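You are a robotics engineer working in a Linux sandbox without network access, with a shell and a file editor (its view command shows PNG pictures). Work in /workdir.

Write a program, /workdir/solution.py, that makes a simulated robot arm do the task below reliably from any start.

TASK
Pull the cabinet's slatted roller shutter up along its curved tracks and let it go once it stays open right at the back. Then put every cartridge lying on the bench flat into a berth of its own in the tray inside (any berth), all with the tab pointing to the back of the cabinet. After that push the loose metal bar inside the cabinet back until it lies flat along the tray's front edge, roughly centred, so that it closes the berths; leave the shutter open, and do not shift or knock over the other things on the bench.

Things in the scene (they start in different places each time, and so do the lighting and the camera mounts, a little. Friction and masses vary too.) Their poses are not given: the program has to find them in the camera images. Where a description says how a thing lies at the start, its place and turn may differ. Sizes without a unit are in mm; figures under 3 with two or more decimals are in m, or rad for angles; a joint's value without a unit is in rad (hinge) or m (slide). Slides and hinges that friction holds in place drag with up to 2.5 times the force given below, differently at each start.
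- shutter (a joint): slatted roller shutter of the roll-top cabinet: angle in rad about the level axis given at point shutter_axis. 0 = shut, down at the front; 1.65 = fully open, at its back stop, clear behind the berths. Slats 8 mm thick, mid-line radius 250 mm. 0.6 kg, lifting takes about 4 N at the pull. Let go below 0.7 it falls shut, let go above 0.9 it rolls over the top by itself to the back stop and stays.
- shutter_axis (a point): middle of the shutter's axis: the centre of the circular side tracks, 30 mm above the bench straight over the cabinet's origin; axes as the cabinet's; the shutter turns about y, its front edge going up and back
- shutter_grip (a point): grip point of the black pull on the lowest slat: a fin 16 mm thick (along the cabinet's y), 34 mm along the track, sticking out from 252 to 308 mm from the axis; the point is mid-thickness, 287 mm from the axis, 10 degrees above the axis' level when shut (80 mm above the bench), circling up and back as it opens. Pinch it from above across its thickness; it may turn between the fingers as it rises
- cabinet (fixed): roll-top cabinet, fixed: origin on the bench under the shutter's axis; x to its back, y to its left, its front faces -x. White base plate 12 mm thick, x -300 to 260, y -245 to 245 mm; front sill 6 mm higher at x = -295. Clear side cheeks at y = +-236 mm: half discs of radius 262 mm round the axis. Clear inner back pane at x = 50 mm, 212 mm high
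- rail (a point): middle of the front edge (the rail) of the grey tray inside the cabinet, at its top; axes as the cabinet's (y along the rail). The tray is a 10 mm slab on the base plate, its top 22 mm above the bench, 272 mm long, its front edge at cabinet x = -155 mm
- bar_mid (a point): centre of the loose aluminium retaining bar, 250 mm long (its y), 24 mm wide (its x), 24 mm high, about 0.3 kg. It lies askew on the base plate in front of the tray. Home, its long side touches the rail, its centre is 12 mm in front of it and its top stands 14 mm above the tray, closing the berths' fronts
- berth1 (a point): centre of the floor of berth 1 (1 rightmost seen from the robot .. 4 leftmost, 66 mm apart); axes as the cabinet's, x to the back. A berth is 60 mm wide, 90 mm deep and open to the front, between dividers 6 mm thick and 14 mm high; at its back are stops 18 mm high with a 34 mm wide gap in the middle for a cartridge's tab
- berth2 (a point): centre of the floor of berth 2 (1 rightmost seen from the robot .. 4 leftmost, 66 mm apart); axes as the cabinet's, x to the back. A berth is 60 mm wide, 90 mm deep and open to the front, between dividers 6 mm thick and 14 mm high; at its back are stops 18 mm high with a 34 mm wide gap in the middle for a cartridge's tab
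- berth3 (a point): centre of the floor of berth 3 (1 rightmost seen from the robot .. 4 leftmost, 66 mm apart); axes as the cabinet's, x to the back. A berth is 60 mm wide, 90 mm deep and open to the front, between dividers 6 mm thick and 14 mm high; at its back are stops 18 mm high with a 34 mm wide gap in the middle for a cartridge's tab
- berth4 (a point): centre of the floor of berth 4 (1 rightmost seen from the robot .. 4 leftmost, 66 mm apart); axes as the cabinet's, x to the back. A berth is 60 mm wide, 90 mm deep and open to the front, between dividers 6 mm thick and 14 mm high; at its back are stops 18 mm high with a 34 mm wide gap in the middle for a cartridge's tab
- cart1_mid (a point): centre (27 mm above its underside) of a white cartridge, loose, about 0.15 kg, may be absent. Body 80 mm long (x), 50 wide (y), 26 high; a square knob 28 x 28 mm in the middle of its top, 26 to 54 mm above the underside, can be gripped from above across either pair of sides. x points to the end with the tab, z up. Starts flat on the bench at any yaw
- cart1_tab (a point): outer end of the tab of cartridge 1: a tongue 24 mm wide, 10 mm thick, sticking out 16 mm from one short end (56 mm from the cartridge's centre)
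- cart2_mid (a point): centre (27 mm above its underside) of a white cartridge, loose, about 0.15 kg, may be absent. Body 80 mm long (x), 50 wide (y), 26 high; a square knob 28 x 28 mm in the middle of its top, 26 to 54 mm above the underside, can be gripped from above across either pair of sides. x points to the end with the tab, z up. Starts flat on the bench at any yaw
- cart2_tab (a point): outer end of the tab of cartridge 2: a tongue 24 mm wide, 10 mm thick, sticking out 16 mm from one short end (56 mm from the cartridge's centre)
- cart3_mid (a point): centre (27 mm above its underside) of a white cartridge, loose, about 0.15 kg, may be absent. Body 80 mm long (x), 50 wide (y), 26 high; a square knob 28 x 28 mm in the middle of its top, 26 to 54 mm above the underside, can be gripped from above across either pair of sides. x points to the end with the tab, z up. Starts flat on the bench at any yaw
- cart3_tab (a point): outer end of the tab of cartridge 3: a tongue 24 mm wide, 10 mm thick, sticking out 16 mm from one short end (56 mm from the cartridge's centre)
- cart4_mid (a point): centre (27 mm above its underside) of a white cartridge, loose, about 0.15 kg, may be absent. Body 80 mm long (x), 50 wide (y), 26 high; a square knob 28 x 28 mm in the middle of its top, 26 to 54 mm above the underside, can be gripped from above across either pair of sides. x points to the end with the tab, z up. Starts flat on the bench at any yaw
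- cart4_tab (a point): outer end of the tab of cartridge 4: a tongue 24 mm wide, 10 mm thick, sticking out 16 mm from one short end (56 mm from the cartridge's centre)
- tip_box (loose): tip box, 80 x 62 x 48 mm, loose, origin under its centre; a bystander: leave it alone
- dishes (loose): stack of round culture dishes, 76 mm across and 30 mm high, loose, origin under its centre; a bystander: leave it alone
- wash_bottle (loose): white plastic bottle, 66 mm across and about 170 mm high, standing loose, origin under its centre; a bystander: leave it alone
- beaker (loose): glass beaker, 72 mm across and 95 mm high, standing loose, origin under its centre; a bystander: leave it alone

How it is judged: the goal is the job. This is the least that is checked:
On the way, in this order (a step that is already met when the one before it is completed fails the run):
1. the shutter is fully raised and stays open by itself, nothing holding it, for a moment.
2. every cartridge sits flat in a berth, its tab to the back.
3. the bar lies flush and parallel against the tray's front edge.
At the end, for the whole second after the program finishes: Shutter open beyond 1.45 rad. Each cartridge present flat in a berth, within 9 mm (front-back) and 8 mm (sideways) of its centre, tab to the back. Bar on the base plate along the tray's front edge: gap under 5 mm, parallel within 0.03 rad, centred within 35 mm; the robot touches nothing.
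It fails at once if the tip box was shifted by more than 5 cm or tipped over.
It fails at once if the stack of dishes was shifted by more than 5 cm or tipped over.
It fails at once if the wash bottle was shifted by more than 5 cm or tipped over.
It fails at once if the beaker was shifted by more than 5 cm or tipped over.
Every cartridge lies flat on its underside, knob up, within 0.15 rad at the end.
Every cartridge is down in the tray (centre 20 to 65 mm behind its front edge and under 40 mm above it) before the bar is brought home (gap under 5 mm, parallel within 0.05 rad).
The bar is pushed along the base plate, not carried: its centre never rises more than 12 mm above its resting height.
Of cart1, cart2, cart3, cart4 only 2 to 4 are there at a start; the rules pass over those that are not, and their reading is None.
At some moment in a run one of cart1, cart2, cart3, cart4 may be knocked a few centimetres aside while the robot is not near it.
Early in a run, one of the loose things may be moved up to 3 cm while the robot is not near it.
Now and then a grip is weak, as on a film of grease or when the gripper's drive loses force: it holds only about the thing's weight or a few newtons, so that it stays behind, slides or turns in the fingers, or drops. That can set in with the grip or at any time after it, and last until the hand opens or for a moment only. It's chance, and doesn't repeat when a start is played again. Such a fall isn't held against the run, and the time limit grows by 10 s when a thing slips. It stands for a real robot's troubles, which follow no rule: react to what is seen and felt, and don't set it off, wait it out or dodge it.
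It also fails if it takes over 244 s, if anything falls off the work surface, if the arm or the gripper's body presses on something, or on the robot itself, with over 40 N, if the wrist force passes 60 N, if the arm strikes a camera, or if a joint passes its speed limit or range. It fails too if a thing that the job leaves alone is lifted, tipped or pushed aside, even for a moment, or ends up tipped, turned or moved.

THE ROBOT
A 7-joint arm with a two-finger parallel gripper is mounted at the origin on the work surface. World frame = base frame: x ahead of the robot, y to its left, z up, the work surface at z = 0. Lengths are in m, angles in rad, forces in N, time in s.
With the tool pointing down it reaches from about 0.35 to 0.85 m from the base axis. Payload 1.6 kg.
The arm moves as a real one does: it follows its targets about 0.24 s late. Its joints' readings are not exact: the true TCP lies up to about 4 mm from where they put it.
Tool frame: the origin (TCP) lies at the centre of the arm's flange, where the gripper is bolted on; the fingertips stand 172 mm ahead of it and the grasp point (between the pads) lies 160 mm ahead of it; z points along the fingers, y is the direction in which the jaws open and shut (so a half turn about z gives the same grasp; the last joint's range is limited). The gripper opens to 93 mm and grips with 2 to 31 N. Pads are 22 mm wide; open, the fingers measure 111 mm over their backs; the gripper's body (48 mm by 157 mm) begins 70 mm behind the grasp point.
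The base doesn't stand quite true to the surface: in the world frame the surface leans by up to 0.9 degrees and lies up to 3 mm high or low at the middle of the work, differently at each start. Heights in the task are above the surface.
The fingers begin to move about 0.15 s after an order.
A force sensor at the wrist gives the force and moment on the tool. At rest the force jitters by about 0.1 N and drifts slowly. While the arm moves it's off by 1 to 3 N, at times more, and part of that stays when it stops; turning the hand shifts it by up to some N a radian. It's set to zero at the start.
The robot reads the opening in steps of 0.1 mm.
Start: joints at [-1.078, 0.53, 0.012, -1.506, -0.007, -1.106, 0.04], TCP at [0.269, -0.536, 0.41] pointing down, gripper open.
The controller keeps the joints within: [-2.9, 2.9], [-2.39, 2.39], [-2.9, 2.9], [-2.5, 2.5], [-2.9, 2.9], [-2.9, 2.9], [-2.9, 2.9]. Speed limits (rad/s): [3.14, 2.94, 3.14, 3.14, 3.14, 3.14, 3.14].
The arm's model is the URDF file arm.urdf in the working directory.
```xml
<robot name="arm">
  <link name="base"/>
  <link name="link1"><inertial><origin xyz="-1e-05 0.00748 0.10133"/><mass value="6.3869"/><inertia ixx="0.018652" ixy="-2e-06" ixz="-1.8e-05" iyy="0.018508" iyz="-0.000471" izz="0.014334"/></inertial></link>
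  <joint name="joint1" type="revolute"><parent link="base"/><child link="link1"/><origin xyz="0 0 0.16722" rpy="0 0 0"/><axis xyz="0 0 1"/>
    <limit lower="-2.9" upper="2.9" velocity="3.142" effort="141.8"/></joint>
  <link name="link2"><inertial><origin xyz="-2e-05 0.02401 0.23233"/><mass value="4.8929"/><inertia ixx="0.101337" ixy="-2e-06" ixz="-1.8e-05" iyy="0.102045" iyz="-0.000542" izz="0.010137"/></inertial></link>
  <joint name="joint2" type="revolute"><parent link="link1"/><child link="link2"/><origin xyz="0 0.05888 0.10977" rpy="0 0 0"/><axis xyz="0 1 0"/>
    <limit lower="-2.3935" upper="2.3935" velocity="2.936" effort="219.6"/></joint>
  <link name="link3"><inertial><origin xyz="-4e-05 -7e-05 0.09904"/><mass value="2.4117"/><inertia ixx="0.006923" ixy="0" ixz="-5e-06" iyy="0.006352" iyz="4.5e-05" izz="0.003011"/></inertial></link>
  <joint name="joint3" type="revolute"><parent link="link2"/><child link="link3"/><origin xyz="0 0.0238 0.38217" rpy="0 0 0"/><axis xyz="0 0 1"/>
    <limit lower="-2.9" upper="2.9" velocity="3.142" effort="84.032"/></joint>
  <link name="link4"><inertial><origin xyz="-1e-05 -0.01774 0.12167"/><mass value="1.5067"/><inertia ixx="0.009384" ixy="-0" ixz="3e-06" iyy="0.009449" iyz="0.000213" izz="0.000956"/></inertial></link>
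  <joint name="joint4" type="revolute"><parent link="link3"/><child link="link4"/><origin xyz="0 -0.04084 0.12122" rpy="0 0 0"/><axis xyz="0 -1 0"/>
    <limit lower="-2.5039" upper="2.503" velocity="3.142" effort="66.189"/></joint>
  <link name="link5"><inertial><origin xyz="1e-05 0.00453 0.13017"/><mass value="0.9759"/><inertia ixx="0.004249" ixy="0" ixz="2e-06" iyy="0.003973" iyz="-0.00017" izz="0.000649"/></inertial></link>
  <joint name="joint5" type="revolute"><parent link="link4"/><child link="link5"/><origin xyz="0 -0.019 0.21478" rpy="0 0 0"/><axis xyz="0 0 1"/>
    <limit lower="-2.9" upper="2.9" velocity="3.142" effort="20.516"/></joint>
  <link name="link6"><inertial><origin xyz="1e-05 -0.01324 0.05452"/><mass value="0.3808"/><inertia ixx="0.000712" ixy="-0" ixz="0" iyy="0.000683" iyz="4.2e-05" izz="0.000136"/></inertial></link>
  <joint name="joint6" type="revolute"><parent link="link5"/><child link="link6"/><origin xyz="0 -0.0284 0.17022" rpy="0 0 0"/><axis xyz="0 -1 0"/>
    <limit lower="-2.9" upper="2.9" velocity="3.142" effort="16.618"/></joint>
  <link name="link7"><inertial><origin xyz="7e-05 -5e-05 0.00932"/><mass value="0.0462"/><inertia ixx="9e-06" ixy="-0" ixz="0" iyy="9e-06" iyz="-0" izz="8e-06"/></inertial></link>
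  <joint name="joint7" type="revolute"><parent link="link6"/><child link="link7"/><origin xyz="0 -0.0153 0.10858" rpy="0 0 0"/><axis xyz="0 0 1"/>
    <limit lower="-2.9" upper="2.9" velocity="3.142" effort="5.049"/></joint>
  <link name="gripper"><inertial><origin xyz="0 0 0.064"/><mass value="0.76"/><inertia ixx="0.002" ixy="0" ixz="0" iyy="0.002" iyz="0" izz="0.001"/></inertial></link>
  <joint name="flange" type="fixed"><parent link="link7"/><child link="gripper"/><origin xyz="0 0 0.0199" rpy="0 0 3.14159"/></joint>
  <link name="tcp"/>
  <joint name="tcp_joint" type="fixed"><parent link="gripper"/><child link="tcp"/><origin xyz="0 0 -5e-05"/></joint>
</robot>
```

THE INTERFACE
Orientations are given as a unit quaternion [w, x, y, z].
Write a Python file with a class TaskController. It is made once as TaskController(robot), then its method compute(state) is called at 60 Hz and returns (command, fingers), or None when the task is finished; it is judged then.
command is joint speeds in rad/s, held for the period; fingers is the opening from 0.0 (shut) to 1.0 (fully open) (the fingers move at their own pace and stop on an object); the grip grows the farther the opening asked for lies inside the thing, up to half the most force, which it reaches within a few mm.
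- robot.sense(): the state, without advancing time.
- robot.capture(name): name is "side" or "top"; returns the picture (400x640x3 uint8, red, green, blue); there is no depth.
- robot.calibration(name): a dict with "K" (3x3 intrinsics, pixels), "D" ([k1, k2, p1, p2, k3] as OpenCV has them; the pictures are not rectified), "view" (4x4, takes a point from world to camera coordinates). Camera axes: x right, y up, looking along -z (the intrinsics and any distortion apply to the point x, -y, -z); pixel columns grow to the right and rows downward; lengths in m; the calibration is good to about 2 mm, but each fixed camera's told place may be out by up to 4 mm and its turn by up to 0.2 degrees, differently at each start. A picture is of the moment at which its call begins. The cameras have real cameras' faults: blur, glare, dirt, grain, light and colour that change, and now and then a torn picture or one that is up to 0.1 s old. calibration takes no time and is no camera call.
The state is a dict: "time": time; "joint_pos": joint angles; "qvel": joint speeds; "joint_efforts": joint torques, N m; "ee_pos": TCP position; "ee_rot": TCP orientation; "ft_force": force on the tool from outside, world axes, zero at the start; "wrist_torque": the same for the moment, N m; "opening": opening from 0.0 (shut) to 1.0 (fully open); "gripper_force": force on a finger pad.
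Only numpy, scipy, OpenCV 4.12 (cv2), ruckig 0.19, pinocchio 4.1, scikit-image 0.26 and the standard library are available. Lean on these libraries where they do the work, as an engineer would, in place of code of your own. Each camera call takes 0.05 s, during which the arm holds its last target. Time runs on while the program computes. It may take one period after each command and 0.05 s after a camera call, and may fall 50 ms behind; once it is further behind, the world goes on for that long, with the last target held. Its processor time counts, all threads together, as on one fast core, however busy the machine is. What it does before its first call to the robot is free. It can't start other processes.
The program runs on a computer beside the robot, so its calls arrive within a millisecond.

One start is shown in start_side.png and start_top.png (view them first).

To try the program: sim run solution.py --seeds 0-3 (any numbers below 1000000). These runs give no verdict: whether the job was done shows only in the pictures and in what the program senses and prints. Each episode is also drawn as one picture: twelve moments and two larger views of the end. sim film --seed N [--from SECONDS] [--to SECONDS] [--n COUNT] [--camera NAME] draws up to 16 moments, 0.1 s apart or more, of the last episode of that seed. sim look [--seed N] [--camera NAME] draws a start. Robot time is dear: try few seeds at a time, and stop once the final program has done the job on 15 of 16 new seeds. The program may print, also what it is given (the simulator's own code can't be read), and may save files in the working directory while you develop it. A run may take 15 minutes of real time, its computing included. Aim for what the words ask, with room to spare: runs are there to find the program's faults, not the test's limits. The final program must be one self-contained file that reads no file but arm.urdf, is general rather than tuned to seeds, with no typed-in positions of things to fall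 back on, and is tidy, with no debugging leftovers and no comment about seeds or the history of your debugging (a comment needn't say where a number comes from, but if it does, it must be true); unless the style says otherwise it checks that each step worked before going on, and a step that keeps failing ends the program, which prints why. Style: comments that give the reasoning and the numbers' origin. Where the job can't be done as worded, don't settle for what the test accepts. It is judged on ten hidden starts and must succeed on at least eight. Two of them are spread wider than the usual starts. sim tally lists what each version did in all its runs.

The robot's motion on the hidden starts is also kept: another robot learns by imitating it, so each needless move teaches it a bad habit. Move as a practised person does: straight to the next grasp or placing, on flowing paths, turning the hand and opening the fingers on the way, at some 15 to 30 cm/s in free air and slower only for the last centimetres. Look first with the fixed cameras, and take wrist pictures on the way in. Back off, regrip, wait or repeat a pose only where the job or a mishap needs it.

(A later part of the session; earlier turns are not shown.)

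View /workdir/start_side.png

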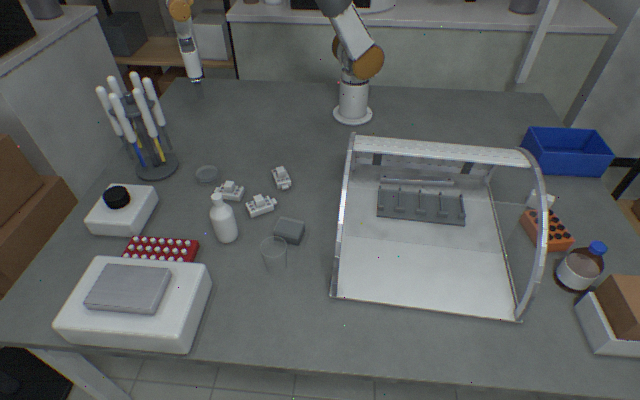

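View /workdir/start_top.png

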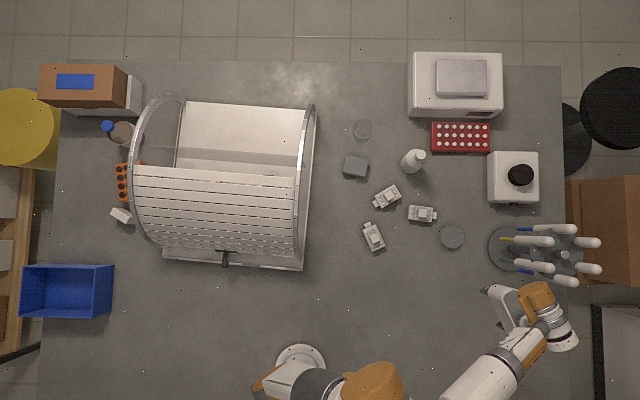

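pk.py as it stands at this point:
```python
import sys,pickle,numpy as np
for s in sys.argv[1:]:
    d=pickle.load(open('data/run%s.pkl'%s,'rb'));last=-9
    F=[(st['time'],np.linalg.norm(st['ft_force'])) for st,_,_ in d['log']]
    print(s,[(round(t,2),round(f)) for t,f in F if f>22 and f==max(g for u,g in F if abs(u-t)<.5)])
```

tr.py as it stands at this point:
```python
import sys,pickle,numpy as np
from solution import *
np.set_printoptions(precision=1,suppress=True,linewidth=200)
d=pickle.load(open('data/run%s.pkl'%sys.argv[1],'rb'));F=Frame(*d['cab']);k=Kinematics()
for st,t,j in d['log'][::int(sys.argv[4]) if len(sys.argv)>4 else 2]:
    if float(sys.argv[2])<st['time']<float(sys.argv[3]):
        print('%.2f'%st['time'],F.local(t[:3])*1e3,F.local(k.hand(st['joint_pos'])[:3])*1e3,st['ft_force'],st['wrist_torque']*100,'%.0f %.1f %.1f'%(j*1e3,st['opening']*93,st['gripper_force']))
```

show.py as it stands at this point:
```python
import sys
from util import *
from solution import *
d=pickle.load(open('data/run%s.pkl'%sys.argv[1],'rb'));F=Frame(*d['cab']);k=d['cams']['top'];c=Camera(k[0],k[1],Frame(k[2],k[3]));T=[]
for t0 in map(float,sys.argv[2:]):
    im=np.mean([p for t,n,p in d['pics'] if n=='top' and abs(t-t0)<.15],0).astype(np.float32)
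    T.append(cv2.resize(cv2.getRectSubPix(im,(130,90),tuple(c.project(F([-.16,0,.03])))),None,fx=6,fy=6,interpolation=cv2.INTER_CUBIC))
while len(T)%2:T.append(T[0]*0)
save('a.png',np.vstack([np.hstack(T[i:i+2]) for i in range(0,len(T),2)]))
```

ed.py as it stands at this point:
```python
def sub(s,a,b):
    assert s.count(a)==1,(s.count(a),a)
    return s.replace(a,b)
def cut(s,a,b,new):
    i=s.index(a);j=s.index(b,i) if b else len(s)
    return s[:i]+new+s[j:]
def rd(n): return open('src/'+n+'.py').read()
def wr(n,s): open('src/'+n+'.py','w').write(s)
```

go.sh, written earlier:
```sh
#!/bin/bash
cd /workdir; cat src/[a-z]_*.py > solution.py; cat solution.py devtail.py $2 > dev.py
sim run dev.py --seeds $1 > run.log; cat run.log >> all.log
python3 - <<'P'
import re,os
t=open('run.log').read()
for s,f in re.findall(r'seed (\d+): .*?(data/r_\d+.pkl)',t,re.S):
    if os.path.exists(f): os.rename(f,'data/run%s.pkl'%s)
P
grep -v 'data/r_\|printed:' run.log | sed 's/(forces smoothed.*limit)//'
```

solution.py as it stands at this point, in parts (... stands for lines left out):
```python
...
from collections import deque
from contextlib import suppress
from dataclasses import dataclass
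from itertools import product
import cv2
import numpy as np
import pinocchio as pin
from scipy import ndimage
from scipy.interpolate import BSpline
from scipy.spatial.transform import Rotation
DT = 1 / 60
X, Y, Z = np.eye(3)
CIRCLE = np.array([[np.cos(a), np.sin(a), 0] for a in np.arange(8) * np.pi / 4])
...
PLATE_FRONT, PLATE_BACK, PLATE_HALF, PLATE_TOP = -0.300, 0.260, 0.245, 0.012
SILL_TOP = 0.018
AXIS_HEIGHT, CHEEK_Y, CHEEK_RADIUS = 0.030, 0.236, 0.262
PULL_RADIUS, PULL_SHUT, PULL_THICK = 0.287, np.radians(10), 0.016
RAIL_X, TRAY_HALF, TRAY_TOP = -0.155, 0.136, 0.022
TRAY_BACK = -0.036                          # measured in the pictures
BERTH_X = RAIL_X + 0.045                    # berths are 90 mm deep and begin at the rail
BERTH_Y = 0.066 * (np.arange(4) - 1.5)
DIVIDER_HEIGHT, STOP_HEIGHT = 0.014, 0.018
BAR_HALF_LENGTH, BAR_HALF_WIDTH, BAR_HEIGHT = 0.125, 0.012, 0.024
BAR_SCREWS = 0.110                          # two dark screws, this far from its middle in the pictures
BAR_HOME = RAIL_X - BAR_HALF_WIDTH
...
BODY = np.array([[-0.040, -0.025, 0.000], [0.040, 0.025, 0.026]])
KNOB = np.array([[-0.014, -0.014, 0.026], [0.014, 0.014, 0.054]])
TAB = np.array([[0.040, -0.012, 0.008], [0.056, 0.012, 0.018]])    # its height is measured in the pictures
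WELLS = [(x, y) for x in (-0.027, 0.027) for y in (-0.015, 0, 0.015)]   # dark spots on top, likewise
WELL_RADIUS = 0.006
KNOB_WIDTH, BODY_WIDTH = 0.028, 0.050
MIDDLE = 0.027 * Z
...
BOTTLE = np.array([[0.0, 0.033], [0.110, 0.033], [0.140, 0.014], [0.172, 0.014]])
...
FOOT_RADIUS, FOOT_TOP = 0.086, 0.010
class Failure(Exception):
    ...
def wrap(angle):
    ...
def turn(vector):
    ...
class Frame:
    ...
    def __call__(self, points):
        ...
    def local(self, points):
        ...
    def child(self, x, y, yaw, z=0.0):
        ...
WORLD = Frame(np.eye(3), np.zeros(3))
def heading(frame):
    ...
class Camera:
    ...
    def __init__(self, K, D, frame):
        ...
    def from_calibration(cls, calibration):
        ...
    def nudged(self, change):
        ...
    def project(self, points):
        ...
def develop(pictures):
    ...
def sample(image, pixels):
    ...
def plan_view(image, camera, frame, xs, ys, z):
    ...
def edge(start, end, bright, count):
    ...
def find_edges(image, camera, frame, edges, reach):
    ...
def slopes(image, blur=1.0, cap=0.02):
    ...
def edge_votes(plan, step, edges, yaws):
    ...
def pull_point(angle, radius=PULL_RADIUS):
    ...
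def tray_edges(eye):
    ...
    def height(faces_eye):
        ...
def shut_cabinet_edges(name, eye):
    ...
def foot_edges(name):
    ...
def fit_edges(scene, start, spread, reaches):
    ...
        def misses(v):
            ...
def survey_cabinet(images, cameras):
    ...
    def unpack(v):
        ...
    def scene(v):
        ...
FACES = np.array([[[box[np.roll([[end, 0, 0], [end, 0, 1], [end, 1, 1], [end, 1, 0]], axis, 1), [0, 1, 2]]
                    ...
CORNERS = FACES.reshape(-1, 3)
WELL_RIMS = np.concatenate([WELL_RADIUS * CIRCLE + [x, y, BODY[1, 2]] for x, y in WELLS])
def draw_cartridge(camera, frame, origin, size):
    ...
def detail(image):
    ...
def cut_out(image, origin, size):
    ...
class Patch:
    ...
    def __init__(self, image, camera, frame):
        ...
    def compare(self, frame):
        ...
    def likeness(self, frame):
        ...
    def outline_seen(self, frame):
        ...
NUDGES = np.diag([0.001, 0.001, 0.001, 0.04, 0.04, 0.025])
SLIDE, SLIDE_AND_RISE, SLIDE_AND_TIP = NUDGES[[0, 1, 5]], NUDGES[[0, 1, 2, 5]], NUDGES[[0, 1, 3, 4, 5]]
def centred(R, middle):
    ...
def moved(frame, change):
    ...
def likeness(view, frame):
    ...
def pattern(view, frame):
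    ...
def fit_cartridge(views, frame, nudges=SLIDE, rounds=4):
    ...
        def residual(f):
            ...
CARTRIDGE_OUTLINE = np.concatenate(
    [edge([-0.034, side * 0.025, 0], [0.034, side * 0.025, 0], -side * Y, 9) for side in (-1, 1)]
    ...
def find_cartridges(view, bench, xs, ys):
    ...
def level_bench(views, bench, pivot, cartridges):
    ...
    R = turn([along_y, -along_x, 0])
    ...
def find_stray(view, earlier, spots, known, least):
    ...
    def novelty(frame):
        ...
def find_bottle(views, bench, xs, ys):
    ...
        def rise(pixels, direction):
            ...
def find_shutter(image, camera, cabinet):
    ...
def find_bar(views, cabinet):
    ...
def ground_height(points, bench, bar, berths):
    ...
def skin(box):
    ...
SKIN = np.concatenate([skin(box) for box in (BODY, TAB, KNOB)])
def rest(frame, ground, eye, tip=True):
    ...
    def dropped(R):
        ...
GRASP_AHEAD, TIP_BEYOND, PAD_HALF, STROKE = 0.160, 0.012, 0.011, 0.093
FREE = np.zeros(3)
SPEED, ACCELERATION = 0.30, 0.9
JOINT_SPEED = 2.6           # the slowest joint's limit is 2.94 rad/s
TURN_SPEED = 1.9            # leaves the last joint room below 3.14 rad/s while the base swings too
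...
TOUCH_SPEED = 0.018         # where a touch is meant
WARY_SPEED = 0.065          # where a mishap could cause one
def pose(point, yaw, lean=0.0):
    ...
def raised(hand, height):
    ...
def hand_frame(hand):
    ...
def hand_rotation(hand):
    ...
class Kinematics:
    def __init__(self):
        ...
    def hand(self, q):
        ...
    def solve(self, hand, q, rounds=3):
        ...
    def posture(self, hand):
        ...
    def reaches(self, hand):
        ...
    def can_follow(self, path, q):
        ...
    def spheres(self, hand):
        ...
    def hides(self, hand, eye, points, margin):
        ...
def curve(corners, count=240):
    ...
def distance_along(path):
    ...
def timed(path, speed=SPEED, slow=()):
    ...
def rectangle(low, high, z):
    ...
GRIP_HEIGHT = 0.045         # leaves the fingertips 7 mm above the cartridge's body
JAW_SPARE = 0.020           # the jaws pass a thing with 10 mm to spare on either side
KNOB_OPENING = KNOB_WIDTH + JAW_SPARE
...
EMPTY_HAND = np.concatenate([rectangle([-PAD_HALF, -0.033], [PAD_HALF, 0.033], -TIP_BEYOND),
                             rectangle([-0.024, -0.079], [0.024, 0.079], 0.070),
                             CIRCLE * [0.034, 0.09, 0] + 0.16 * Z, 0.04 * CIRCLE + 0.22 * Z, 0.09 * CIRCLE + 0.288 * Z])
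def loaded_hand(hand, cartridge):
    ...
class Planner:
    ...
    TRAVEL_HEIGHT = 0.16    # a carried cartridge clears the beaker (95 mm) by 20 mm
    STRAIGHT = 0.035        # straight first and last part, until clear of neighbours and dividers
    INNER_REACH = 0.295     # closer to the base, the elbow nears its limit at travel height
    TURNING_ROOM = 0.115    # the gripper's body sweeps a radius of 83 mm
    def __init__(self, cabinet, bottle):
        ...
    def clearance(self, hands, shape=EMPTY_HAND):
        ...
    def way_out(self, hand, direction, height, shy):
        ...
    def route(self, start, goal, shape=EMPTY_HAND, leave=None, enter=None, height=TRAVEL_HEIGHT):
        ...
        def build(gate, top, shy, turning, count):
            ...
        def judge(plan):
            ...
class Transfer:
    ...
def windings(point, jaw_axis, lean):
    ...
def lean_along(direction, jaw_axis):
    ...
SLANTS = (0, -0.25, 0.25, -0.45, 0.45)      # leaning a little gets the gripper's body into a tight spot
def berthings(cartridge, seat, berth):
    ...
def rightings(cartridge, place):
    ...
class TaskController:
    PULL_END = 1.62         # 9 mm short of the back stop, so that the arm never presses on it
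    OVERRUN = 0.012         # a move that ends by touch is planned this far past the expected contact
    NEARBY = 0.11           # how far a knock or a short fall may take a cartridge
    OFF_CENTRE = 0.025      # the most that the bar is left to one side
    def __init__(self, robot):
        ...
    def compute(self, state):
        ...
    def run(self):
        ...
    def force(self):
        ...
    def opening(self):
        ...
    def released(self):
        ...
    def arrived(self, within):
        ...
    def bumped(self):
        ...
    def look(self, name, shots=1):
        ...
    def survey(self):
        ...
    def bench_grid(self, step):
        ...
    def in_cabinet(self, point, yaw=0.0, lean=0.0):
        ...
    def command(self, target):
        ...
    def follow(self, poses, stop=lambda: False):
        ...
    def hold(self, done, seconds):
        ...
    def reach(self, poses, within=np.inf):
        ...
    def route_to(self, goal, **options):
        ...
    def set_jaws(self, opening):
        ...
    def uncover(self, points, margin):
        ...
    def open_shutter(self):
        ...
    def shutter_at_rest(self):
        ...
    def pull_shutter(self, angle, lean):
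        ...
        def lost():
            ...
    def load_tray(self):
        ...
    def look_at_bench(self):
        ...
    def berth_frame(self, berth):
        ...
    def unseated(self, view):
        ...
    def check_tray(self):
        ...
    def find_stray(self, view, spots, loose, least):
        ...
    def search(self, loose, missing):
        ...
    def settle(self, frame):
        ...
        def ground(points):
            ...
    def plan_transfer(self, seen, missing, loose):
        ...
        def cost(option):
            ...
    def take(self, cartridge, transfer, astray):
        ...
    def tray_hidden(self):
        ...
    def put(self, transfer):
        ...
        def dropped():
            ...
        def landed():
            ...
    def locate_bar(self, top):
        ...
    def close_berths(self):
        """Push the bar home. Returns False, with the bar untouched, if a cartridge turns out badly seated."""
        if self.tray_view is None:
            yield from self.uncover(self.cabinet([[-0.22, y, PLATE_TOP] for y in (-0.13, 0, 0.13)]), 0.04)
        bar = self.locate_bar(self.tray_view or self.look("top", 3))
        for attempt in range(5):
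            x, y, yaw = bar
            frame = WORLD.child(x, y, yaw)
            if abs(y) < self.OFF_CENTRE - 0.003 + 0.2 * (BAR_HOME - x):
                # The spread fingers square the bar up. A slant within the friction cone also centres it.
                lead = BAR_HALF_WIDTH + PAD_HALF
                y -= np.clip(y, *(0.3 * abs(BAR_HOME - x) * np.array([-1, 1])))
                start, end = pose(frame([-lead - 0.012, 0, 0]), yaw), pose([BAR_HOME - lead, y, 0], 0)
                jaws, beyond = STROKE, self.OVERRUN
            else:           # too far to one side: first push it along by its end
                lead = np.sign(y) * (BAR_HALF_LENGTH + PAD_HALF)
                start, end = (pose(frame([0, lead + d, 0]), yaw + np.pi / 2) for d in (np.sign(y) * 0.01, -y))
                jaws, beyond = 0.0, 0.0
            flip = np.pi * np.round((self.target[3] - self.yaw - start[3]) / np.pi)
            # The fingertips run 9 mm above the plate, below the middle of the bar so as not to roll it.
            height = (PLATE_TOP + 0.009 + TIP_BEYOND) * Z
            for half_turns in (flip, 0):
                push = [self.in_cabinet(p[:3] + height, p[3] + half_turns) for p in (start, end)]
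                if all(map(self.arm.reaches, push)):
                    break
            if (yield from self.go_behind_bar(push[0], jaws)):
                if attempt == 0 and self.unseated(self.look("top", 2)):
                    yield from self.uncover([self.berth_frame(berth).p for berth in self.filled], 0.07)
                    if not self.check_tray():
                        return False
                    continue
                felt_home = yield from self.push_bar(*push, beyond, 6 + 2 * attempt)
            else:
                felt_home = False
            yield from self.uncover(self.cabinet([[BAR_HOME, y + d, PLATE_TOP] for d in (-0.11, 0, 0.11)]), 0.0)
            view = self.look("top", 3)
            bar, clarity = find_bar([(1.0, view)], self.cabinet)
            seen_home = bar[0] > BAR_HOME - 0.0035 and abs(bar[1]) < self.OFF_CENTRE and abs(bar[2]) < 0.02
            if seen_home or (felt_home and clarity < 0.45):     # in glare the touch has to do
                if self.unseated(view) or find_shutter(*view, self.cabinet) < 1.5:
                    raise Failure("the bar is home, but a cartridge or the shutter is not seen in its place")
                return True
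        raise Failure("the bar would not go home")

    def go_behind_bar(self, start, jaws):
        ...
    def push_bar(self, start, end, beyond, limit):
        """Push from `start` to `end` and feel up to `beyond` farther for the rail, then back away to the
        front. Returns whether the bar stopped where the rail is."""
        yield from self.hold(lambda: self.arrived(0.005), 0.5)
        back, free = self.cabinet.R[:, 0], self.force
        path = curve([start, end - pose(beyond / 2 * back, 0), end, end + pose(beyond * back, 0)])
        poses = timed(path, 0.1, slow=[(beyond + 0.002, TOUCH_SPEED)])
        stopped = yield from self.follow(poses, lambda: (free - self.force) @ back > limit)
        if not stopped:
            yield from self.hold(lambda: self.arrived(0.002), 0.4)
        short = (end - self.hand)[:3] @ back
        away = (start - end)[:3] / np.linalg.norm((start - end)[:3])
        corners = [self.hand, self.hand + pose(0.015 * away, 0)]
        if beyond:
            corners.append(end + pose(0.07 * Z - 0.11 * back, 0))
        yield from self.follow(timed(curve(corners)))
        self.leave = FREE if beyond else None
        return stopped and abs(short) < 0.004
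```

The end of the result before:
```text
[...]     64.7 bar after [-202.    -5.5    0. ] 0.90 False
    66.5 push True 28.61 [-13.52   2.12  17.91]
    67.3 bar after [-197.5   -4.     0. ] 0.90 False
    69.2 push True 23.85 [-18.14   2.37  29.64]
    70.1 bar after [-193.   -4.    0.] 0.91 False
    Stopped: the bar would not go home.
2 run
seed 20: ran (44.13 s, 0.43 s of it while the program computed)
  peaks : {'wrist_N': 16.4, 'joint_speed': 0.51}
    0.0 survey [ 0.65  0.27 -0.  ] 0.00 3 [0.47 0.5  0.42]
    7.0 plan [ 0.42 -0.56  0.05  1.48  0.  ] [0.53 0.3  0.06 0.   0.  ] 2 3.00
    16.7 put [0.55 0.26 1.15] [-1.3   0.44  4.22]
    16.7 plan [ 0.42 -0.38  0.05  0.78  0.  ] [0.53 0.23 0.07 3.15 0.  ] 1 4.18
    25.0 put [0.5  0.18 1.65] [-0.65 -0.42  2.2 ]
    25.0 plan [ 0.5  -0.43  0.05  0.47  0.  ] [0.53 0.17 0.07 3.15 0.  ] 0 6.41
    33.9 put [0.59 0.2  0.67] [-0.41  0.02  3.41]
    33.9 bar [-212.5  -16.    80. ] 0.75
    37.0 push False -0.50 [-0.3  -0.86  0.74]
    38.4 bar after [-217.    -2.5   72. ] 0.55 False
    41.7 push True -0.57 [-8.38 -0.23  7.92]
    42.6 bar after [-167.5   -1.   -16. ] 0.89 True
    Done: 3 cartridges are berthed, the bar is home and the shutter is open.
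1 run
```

```bash
cd /workdir; python3 pk.py 17; python3 tr.py 17 58.1 58.9 1; echo; python3 tr.py 19 35.0 35.9 2; python3 show.py 17 59.4 70.1; grep -h 'push ' all.log | awk '{print}' | head -0
```

View /workdir/a.png

```text
17 [(4.38, 34), (58.59, 54), (61.27, 60), (63.94, 64), (66.59, 61), (69.31, 59)]
58.12 [-239.6   -8.7   33. ] [-249.    -9.4   34.6] [-0.1  0.3  0.6] [-2.5 -0.6 -0.1] 93 93.0 0.0
58.13 [-238.    -8.6   33. ] [-249.    -9.4   34.4] [0.  0.2 0.6] [-1.6 -0.  -0. ] 93 93.0 0.0
58.15 [-236.3   -8.4   33. ] [-249.    -9.4   34.3] [0.  0.5 0.5] [-2.4  1.1 -0.8] 93 93.0 0.0
58.17 [-234.7   -8.3   33. ] [-249.    -9.4   34.2] [-0.5  0.1  0.2] [-4.   3.9 -0.6] 93 93.0 0.0
58.18 [-233.    -8.1   33. ] [-248.8   -9.4   34.1] [-0.4  0.   0.3] [-2.7  2.5 -1.2] 93 93.0 0.0
58.20 [-231.4   -8.    33. ] [-248.4   -9.3   34. ] [-0.4  0.   0.3] [-2.1  2.9 -0. ] 93 93.0 0.0
58.22 [-229.7   -7.8   33. ] [-248.    -9.3   34. ] [-0.5 -0.   0.5] [-2.5  3.9  0.3] 93 93.0 0.0
58.23 [-228.1   -7.7   33. ] [-247.3   -9.2   33.9] [-0.5 -0.1  0.6] [-1.8  3.7  0. ] 93 93.0 0.0
58.25 [-226.4   -7.5   33. ] [-246.5   -9.1   33.9] [-0.3 -0.4  0.3] [-1.5  3.  -0. ] 93 93.0 0.0
58.27 [-224.8   -7.4   33. ] [-245.6   -8.9   33.9] [-0.6 -0.5  0.6] [-0.6  2.  -1.2] 93 93.0 0.0
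58.28 [-223.1   -7.2   33. ] [-244.5   -8.7   33.9] [-0.9 -0.2  0.6] [-1.2  1.5 -0.9] 93 93.0 0.0
58.30 [-221.5   -7.1   33. ] [-243.2   -8.5   33.9] [-0.5  0.4  0.7] [-2.   0.3 -1.7] 93 93.0 0.0
58.32 [-219.8   -6.9   33. ] [-241.9   -8.3   33.9] [ 0.7 -0.4  0.2] [-0.8  1.6 -0.7] 93 93.0 0.0
58.33 [-218.1   -6.8   33. ] [-240.5   -8.1   33.9] [ 0.4 -0.8  0.1] [-0.2  0.4 -0.7] 93 93.0 0.0
58.35 [-216.5   -6.6   33. ] [-239.    -7.9   33.8] [ 0.  -0.2 -0.6] [-0.9  0.8 -0.4] 93 93.0 0.0
58.37 [-214.8   -6.5   33. ] [-237.5   -7.8   33.8] [-0.1  0.4 -0.6] [-0.6  0.4 -0.2] 93 93.0 0.0
58.38 [-213.2   -6.3   33. ] [-236.    -7.6   33.7] [-0.   0.8 -0.6] [-2.   0.  -0.1] 93 93.0 0.0
58.40 [-211.5   -6.2   33. ] [-234.4   -7.5   33.7] [-0.3  0.3 -0.2] [-1.3  0.1 -0.4] 93 93.0 0.0
58.42 [-209.9   -6.1   33. ] [-233.    -7.5   33.6] [-2.   0.6  0.1] [12.3 21.8  5.5] 93 93.0 0.5
58.43 [-208.2   -5.9   33. ] [-231.8   -7.5   33.5] [-6.4  0.9  7. ] [ 48.1 127.5  16.5] 93 93.0 3.8
58.45 [-231.3   -7.6   33.4] [-231.2   -7.6   33.4] [-18.1   4.8  20.5] [215.3 357.2  98.6] 93 93.0 10.6
58.47 [-231.3   -7.6   33.4] [-231.1   -7.6   33.4] [-23.3   6.7  34.2] [315.4 444.9 117.3] 93 93.0 17.0
58.48 [-231.7   -7.7   33.4] [-231.    -7.6   33.3] [-25.4   1.8  44.1] [277.8 489.6 126.8] 93 93.0 22.2
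58.59 [-232.3   -7.7   33.5] [-230.8   -7.5   33.5] [-28.1  -1.6  46.4] [201.7 534.6 134.8] 93 93.0 23.2
58.61 [-233.1   -7.7   33.7] [-230.8   -7.5   33.5] [-25.7  -1.8  41.3] [168.1 487.1 124.2] 93 93.0 20.8
58.62 [-234.2   -7.8   34. ] [-230.8   -7.5   33.5] [-22.6  -1.3  36.2] [143.6 434.2 111.1] 93 93.0 18.0
58.64 [-235.5   -7.8   34.5] [-230.9   -7.5   33.6] [-20.3  -1.   30.8] [128.1 384.1  99. ] 93 93.0 15.4
58.66 [-236.9   -7.9   35.2] [-231.    -7.5   33.6] [-17.8  -1.   26.1] [116.5 340.3  88.3] 93 93.0 13.1
58.67 [-238.5   -7.9   36.1] [-231.    -7.5   33.6] [-15.7  -0.5  22.5] [104.2 297.9  77.1] 93 93.0 11.3
58.69 [-240.3   -7.9   37.2] [-231.1   -7.5   33.6] [-13.8  -0.2  19.4] [ 91.1 259.1  67.8] 93 93.0 9.8
58.71 [-242.2   -7.8   38.6] [-231.2   -7.5   33.6] [-12.   -0.2  16.6] [ 77.6 221.8  58.5] 93 93.0 8.5
58.73 [-244.2   -7.8   40.2] [-231.2   -7.5   33.6] [-10.2  -0.1  14.4] [ 62.4 184.7  48.4] 93 93.0 7.1
58.74 [-246.4   -7.8   42. ] [-231.3   -7.5   33.6] [-8.   0.1 11.2] [ 47.6 147.2  39.6] 93 93.0 5.6
58.76 [-248.7   -7.7   44. ] [-231.4   -7.5   33.6] [-5.7  0.4  7.4] [ 29.5 103.9  27.2] 93 93.0 3.6
58.77 [-251.2   -7.6   46.3] [-231.5   -7.5   33.6] [-2.9 -0.1  2.8] [ 7.4 48.6 13.2] 93 93.0 1.4
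58.79 [-253.7   -7.5   48.8] [-231.5   -7.4   33.7] [ 0.5  0.  -0.2] [-1.4 -3.2 -0.6] 93 93.0 0.0
58.81 [-256.4   -7.3   51.5] [-231.7   -7.4   33.9] [0.4 0.3 0.1] [ 0.3 -4.9  0.1] 93 93.0 0.0
58.83 [-259.2   -7.2   54.5] [-232.1   -7.5   34.2] [ 1.2  0.3 -0.3] [ 0.9 -6.8 -0.1] 93 93.0 0.0
58.84 [-262.1   -7.    57.6] [-232.9   -7.6   34.6] [ 1.1 -0.3 -0.2] [-1.1 -5.2  0.6] 93 93.0 0.0
58.86 [-265.2   -6.8   61. ] [-234.1   -7.8   35.1] [ 1.5  0.2 -0.2] [-1.6 -5.3 -0.2] 93 93.0 0.0
58.88 [-268.4   -6.6   64.6] [-235.4   -8.    35.7] [ 1.  -0.2 -0.3] [-2.4 -3.7 -0.1] 93 93.0 0.0
58.89 [-271.5   -6.4   68.3] [-237.    -8.1   36.5] [ 0.9 -0.2 -0.2] [-2.6 -3.4  1. ] 93 93.0 0.0

35.01 [-210.    -0.9   33. ] [-232.7    2.7   33.7] [-0.   0.4  0.4] [-2.3  8.9 -3. ] 93 93.0 0.3
35.04 [-206.7   -1.3   33. ] [-229.7    2.3   33.5] [-0.9  0.7  0.5] [ 5.5 13.8  0.8] 93 93.0 0.4
35.08 [-203.4   -1.8   33. ] [-226.6    1.9   33.3] [-0.9 -0.2  0.6] [ 5.  12.7  0.9] 93 93.0 0.4
35.11 [-200.5   -2.2   33. ] [-223.5    1.4   33.2] [-1.3 -0.3  0.8] [ 4.3 12.2  1.2] 93 93.0 0.4
35.14 [-198.2   -2.5   33. ] [-220.3    0.9   33.1] [-0.9  0.4  0.8] [ 4.7 12.6  0.7] 93 93.0 0.4
35.17 [-196.4   -2.7   33. ] [-217.1    0.4   33.1] [-0.5  0.5  0.9] [ 4.2 12.2  0.4] 93 93.0 0.4
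35.21 [-195.    -2.9   33. ] [-213.8   -0.1   33. ] [-0.9  0.5  1. ] [ 3.9 11.6  0.7] 93 93.0 0.4
35.24 [-193.8   -3.    33. ] [-210.6   -0.6   33. ] [-1.5  1.2  0.4] [ 3.5 10.9  0.7] 93 93.0 0.3
35.27 [-192.9   -3.    33. ] [-207.6   -1.    33. ] [-1.3  0.7  0.1] [3.7 9.7 0.8] 93 93.0 0.3
35.31 [-192.2   -3.    33. ] [-204.8   -1.4   33. ] [-0.7  0.1  0.1] [3.4 8.9 1.6] 93 93.0 0.3
35.34 [-191.6   -3.    33. ] [-202.3   -1.7   32.9] [-0.6 -0.1  0.2] [3.1 8.4 1.1] 93 93.0 0.3
35.38 [-191.   -3.   33.] [-200.1   -2.    32.9] [-0.   0.2 -0.2] [3.4 8.9 0.7] 93 93.0 0.3
35.41 [-190.4   -3.    33. ] [-198.3   -2.3   32.9] [-0.6 -0.2  0.7] [3.1 8.8 0.4] 93 93.0 0.3
35.44 [-189.8   -3.    33. ] [-196.8   -2.5   32.9] [-0.6 -0.2  0.8] [3.  9.4 0.6] 93 93.0 0.3
35.48 [-189.2   -3.    33. ] [-195.5   -2.7   32.9] [-0.5  0.2  0.5] [ 3.   9.9 -0.1] 93 93.0 0.4
35.51 [-188.6   -3.    33. ] [-194.4   -2.8   32.9] [-0.7  0.2  0.8] [2.5 9.5 0.4] 93 93.0 0.3
35.54 [-188.   -3.   33.] [-193.5   -2.8   33. ] [-0.1  0.1 -0.1] [1.8 9.5 0.5] 93 93.0 0.3
35.58 [-187.4   -3.    33. ] [-192.6   -2.9   33. ] [-0.3  0.1 -0.5] [0.7 8.6 0.4] 93 93.0 0.2
35.61 [-186.8   -3.    33. ] [-191.8   -2.9   33. ] [-0.5 -0.1 -0.7] [ 1.1  8.8 -0.1] 93 93.0 0.2
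35.64 [-186.2   -3.    33. ] [-191.1   -2.9   33.1] [-0.  -0.3 -0.9] [0.9 8.2 0.9] 93 93.0 0.2
35.67 [-185.6   -3.    33. ] [-190.4   -2.9   33.1] [-0.1 -0.2 -1. ] [1.3 8.5 0.8] 93 93.0 0.2
35.71 [-185.   -3.   33.] [-189.6   -2.9   33.1] [-0.5 -0.3 -0.8] [0.8 8.2 0.1] 93 93.0 0.2
35.74 [-184.4   -3.    33. ] [-188.9   -2.9   33.1] [-0.3 -0.2 -0.3] [ 0.9  8.8 -0.4] 93 93.0 0.2
35.77 [-183.8   -3.    33. ] [-188.5   -2.9   33.1] [-3.1  0.7  0.8] [19.7 57.7 18.5] 93 93.0 1.7
35.81 [-183.2   -3.    33. ] [-188.4   -3.    33.1] [-5.2  1.   3.9] [40.6 84.3 26.5] 93 93.0 2.6
35.84 [-188.5   -2.9   33. ] [-188.4   -2.9   33. ] [-6.6  0.4  6.8] [ 34.7 112.1  28. ] 93 93.0 3.4
35.88 [-189.5   -2.8   33.1] [-188.4   -3.    33. ] [-9.   1.1  8.6] [ 55.8 148.7  27.1] 93 93.0 4.5
```

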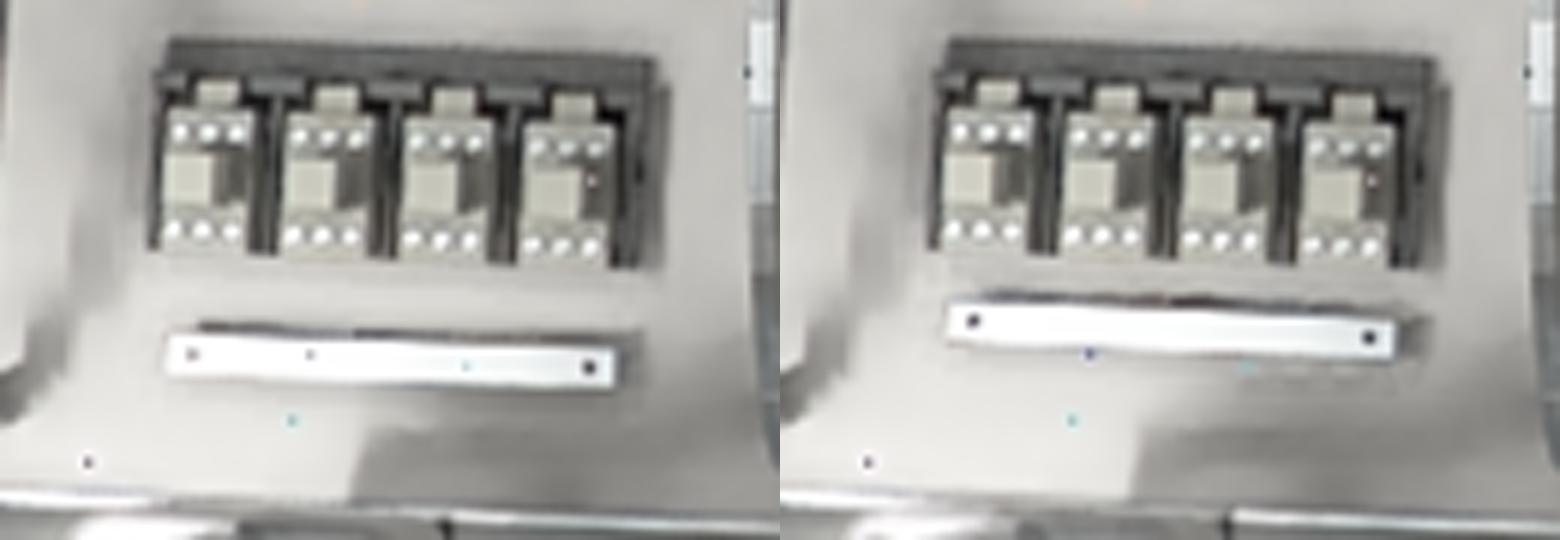

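```bash
cd /workdir; python3 - <<'E'
from ed import *
s=rd('f_job')
s=cut(s,"            # The fingertips run 9 mm","                if all(map","""            # The fingertips run below the middle of the bar, so as not to roll it. They rise a little on the
            # way: if they sank at all, their friction would jam the bar down on the plate.
            start, end = (raised(p, PLATE_TOP + TIP_BEYOND + gap) for p, gap in ((start, 0.007), (end, 0.011)))
            for half_turns in (flip, 0):
                push = [self.in_cabinet(p[:3], p[3] + half_turns) for p in (start, end)]
""")
s=sub(s,"timed(path, 0.1, slow","timed(path, 0.055, slow")
s=sub(s,"        corners = [self.hand, self.hand + pose(0.015 * away, 0)]","        corners = [self.hand + pose(gap * away, 0) for gap in (0.003, 0.015)]")
s=sub(s,"        away = (start - end)[:3] / np.linalg.norm((start - end)[:3])","        away = np.r_[(start - end)[:2], 0] / np.linalg.norm((start - end)[:2])")
wr('f_job',s)
E
cat > inject4.py <<'E'

_D=TaskController
class TaskController(_D):
    def load_tray(s):
        yield from s.hold(s.released,.6)
E
./go.sh 17,10 inject4.py | grep -v drawn; python3 - <<'E'
import subprocess,re
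for sd,t in re.findall(r'seed (\d+): .*?([\d.]+) push',open('run.log').read(),re.S):
    t=float(t);print(subprocess.run(['python3','tr.py',sd,str(t-1.7),str(t+.3),'4'],capture_output=True,text=True).stdout)
E
```

```text
seed 17: ran (22.56 s, 0.31 s of it while the program computed)
  peaks : {'wrist_N': 45.52, 'joint_speed': 0.29}
    0.0 survey [ 0.63  0.26 -0.  ] -0.02 4 [ 0.08 -0.02 -0.08 -0.17]
    8.9 bar [-212.5   -4.    40. ] 0.67
    11.0 push True 57.31 [-7.02 -1.26 24.  ]
    11.8 bar after [-214.   -4.   24.] 0.89 False
    13.3 push True 58.60 [-8.59 -0.26 22.91]
    14.1 bar after [-214.   -4.   24.] 0.89 False
    15.6 push True 58.52 [-10.7    0.54  24.01]
    16.4 bar after [-214.   -4.   24.] 0.89 False
    18.0 push True 58.44 [-12.73   0.55  26.71]
    18.7 bar after [-214.   -4.   24.] 0.89 False
    20.4 push True 58.41 [-14.43   0.78  29.79]
    21.1 bar after [-214.   -4.   24.] 0.87 False
    Stopped: the bar would not go home.
seed 10: ran (22.81 s, 0.28 s of it while the program computed)
  peaks : {'wrist_N': 44.56, 'joint_speed': 0.3}
    0.0 survey [ 0.62  0.24 -0.  ] -0.06 3 [4.   2.54 1.55]
    8.9 bar [-211.   -14.5   80. ] 0.68
    11.0 push True 55.80 [-6.51  0.28 20.66]
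    11.8 bar after [-211.   -14.5   80. ] 0.75 False
    13.3 push True 55.65 [-8.08  0.45 18.69]
    14.1 bar after [-211.   -14.5   80. ] 0.75 False
    15.7 push True 55.54 [-11.27  -0.34  21.87]
    16.5 bar after [-211.   -14.5   80. ] 0.75 False
    18.2 push True 55.52 [-13.3   -0.53  24.78]
    18.9 bar after [-211.   -14.5   80. ] 0.75 False
    20.6 push True 55.51 [-14.92  -0.55  28.25]
    21.4 bar after [-211.   -14.5   80. ] 0.75 False
    Stopped: the bar would not go home.
2 run
9.36 [-205.7   89.8  278.1] [-197.6  107.5  307.3] [0.1 0.2 0.5] [ 2.3 -1.2 -0.4] 93 75.6 0.0
9.43 [-209.7   80.2  262. ] [-199.2  104.8  301.9] [-0.7 -0.5  1.6] [ 2.  -1.5 -0.1] 93 88.6 0.0
9.49 [-213.7   70.4  245.3] [-201.4  100.1  293.7] [0.4 0.4 1. ] [ 1.8 -2.  -1.1] 93 91.9 0.0
9.56 [-217.8   60.5  228.6] [-204.    93.7  282.7] [-0.2 -1.3  1.1] [ 1.8 -1.2  0.6] 93 92.7 0.0
9.62 [-221.9   50.6  212. ] [-207.2   85.8  269.3] [-1.1 -1.1 -0.7] [ 1.6 -2.7 -1. ] 93 92.9 0.0
9.69 [-226.    40.9  195.3] [-210.8   77.   254.6] [-0.8 -0.4  1.1] [ 0.9 -0.1  0.7] 93 93.0 0.0
9.76 [-229.9   31.5  178.4] [-214.6   67.7  239.2] [-0.4  0.6  0.4] [-0.6 -0.7  0. ] 93 93.0 0.0
9.82 [-233.6   22.4  161.2] [-218.4   58.2  223.3] [-0.  -1.2  0.7] [-0.5 -1.1 -0.6] 93 93.0 0.0
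9.89 [-237.2   13.8  143.8] [-222.3   48.7  206.9] [ 0.2 -0.6  1.2] [ 0.  -0.6  0.2] 93 93.0 0.0
9.96 [-240.5    5.9  125.9] [-226.1   39.3  190.1] [ 0.3 -1.6  0.1] [-2.1  0.   0.1] 93 93.0 0.0
10.03 [-243.4   -1.2  107.7] [-229.9   30.2  173.1] [-2.3  0.5  1.8] [-2.6 -0.4 -1. ] 93 93.0 0.0
10.09 [-245.8   -6.7   89.1] [-233.4   21.5  155.8] [-0.2  0.6 -0.5] [-1.5 -0.  -0.3] 93 93.0 0.0
10.16 [-247.    -9.5   73.1] [-236.8   13.4  138.2] [-0.6  1.  -0.2] [-0.7  0.4 -0.1] 93 93.0 0.0
10.22 [-247.2   -9.9   60.8] [-239.9    6.1  120.3] [-0.5 -0.2  0.6] [-2.8 -0.1  0.2] 93 93.0 0.0
10.29 [-247.3  -10.    52.3] [-242.6   -0.   102.8] [-1.1  0.3 -0.4] [-4.5 -0.  -1.2] 93 93.0 0.0
10.36 [-247.3  -10.    46.9] [-244.8   -4.4   86.6] [-1.  -1.6  1.1] [-2.   0.8 -0.6] 93 93.0 0.0
10.43 [-247.4  -10.    42.6] [-246.3   -7.1   72.8] [-1.3 -0.4 -0.4] [-2.3  0.8 -0.2] 93 93.0 0.0
10.49 [-247.4  -10.1   38.3] [-247.3   -8.7   61.9] [-0.3 -0.1 -0.9] [-0.2 -0.1  0.1] 93 93.0 0.0
10.56 [-247.4  -10.1   34. ] [-247.8   -9.5   53.8] [ 0.3 -0.2 -0.3] [-1.4  1.7  1. ] 93 93.0 0.0
10.62 [-247.5  -10.1   31.3] [-247.7   -9.7   47.8] [-0.2  0.4 -0.2] [-0.6 -1.2 -1.3] 93 93.0 0.0
10.79 [-247.5  -10.1   31. ] [-247.3   -9.7   37. ] [-0.2  0.2 -0.1] [-0.5 -0.9 -0.7] 93 93.0 0.0
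10.86 [-246.3  -10.    31.1] [-247.4   -9.9   34.4] [-0.  -0.6 -0.1] [ 1.1 -0.5  0.2] 93 93.0 0.0
10.93 [-242.8   -9.6   31.4] [-247.4   -9.9   33.3] [-4.7 -2.  29.7] [116.3  85.6  22.5] 93 93.0 14.7
10.99 [-239.2   -9.3   31.6] [-247.3   -9.9   33.4] [-6.9 -1.1 23.5] [101.9 127.9  32.8] 93 93.0 11.6
11.06 [-252.2  -10.4   33.8] [-247.2  -10.    33.4] [-10.2   1.   22.7] [129.6 196.4  51.2] 93 93.0 11.2
11.12 [-257.   -10.3   37.1] [-247.2   -9.9   33.4] [-9.7 -1.3 24.8] [ 98.8 191.1  50.8] 93 93.0 12.3
11.19 [-263.5   -9.9   44.4] [-247.5   -9.9   33.5] [-0.8 -2.5  6.3] [-13.6  15.8   3.6] 93 93.0 3.2
11.26 [-271.4   -8.9   55.6] [-249.6  -10.1   34.2] [ 0.2  0.3 -0.2] [-1.  -3.  -0.2] 93 93.0 0.0

9.32 [-201.9   93.7  271. ] [-192.4  117.8  303.6] [ 0.1 -0.5 -0.4] [ 3.8 -0.5  1.2] 93 84.2 0.0
9.39 [-206.2   82.6  255.2] [-194.4  113.6  297.1] [-0.6 -0.6  0.7] [ 2.6 -0.7  0.5] 93 90.9 0.0
9.46 [-210.5   71.4  239.4] [-196.8  107.3  288. ] [-0.  -0.7 -0.3] [ 3.3 -1.3  1. ] 93 92.5 0.0
9.53 [-214.8   60.3  223.6] [-199.9   99.1  276.4] [-0.1  0.4  0.7] [ 2.6 -1.3  0.3] 93 92.9 0.0
9.59 [-219.1   49.1  207.8] [-203.5   89.5  262.9] [-0.2 -0.3  0.2] [ 1.7 -1.1 -0. ] 93 92.9 0.0
9.66 [-223.3   38.1  191.9] [-207.5   79.2  248.4] [0.3 0.7 0.4] [0.3 0.2 1.2] 93 93.0 0.0
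9.72 [-227.4   27.5  175.7] [-211.5   68.5  233.3] [ 0.5 -0.4  0.4] [ 1.  -0.3  0.9] 93 93.0 0.0
9.79 [-231.4   17.2  159.3] [-215.6   57.7  218.2] [-0.3 -1.3  0.8] [-0.1 -0.3  0.1] 93 93.0 0.0
9.86 [-235.1    7.4  142.5] [-219.6   46.9  202.8] [-1.3 -0.   0.8] [-0.4 -0.   0. ] 93 93.0 0.0
9.93 [-238.7   -1.7  125.2] [-223.6   36.3  186.8] [-0.6 -0.2 -0.2] [ 0.5 -0.3 -0.3] 93 93.0 0.0
9.99 [-241.8   -9.8  107.4] [-227.5   25.9  170.5] [-1.   0.2 -1.1] [ 0.1 -0.6  0.1] 93 93.0 0.0
10.06 [-244.3  -16.3   89.2] [-231.3   16.   153.9] [-0.8 -1.2 -0.8] [-1.6  0.3 -0.3] 93 93.0 0.0
10.12 [-245.6  -19.6   73.2] [-234.8    6.7  136.9] [-0.5  0.3  0.4] [-0.6  0.7 -0.1] 93 93.0 0.0
10.19 [-245.8  -20.1   60.8] [-238.    -1.7  119.5] [-0.3 -0.6  0.4] [-2.3  1.1  0.6] 93 93.0 0.0
10.26 [-245.8  -20.1   52.3] [-241.    -8.7  102.3] [-1.2 -1.8  1.1] [-2.5  0.1  0. ] 93 93.0 0.0
10.32 [-245.8  -20.1   46.9] [-243.3  -13.7   86.4] [-0.4 -0.5 -0.5] [-2.3  1.6  0.6] 93 93.0 0.0
10.39 [-245.8  -20.2   42.6] [-244.8  -16.8   72.7] [ 1.5 -0.6 -0.6] [-1.4  1.  -0.8] 93 93.0 0.0
10.46 [-245.9  -20.2   38.3] [-245.8  -18.6   61.9] [ 1.  -1.7 -1.2] [-0.4  0.8  1.1] 93 93.0 0.0
10.53 [-245.9  -20.2   34. ] [-246.3  -19.6   53.8] [ 0.3 -1.1 -0.6] [-0.3  0.6  0.8] 93 93.0 0.0
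10.59 [-245.9  -20.2   31.3] [-246.3  -19.8   47.7] [-0.2 -0.  -0.5] [0.3 0.1 0.6] 93 93.0 0.0
10.76 [-245.9  -20.2   31. ] [-245.8  -19.8   36.9] [-0.6 -0.8  0.5] [ 0.1 -0.3  0.3] 93 93.0 0.0
10.82 [-244.8  -19.9   31.1] [-245.9  -20.    34.3] [-0.4 -0.9  0. ] [-0.   0.9  0.4] 93 93.0 0.0
10.89 [-241.4  -18.8   31.4] [-245.9  -20.    33. ] [-2.3 -0.7 11.1] [50.1 42.  10.6] 93 93.0 5.8
10.96 [-238.   -17.7   31.6] [-245.8  -20.    32.9] [-6.2 -1.  22.4] [100.1 122.7  31.3] 93 93.0 11.2
11.03 [-249.7  -21.1   33.1] [-245.8  -20.1   33. ] [-10.2   2.1  17.8] [131.1 188.9  48. ] 93 93.0 8.9
11.09 [-253.9  -21.3   35.4] [-245.7  -20.    33. ] [-12.2  -0.4  25.8] [123.1 233.4  60.3] 93 93.0 12.6
11.16 [-259.9  -20.4   41.5] [-245.9  -20.    33.1] [-5.5 -0.5 11.8] [ 55.9 107.3  28.4] 93 93.0 5.9
11.22 [-267.4  -18.2   51.3] [-247.1  -20.2   33.5] [ 0.5  0.  -0.4] [ 2.  -6.   0.1] 93 93.0 0.0
11.29 [-276.3  -14.9   64.6] [-251.3  -21.    35.4] [ 0.6 -0.8 -0.7] [-0.5 -2.8  0.9] 93 93.0 0.0
```

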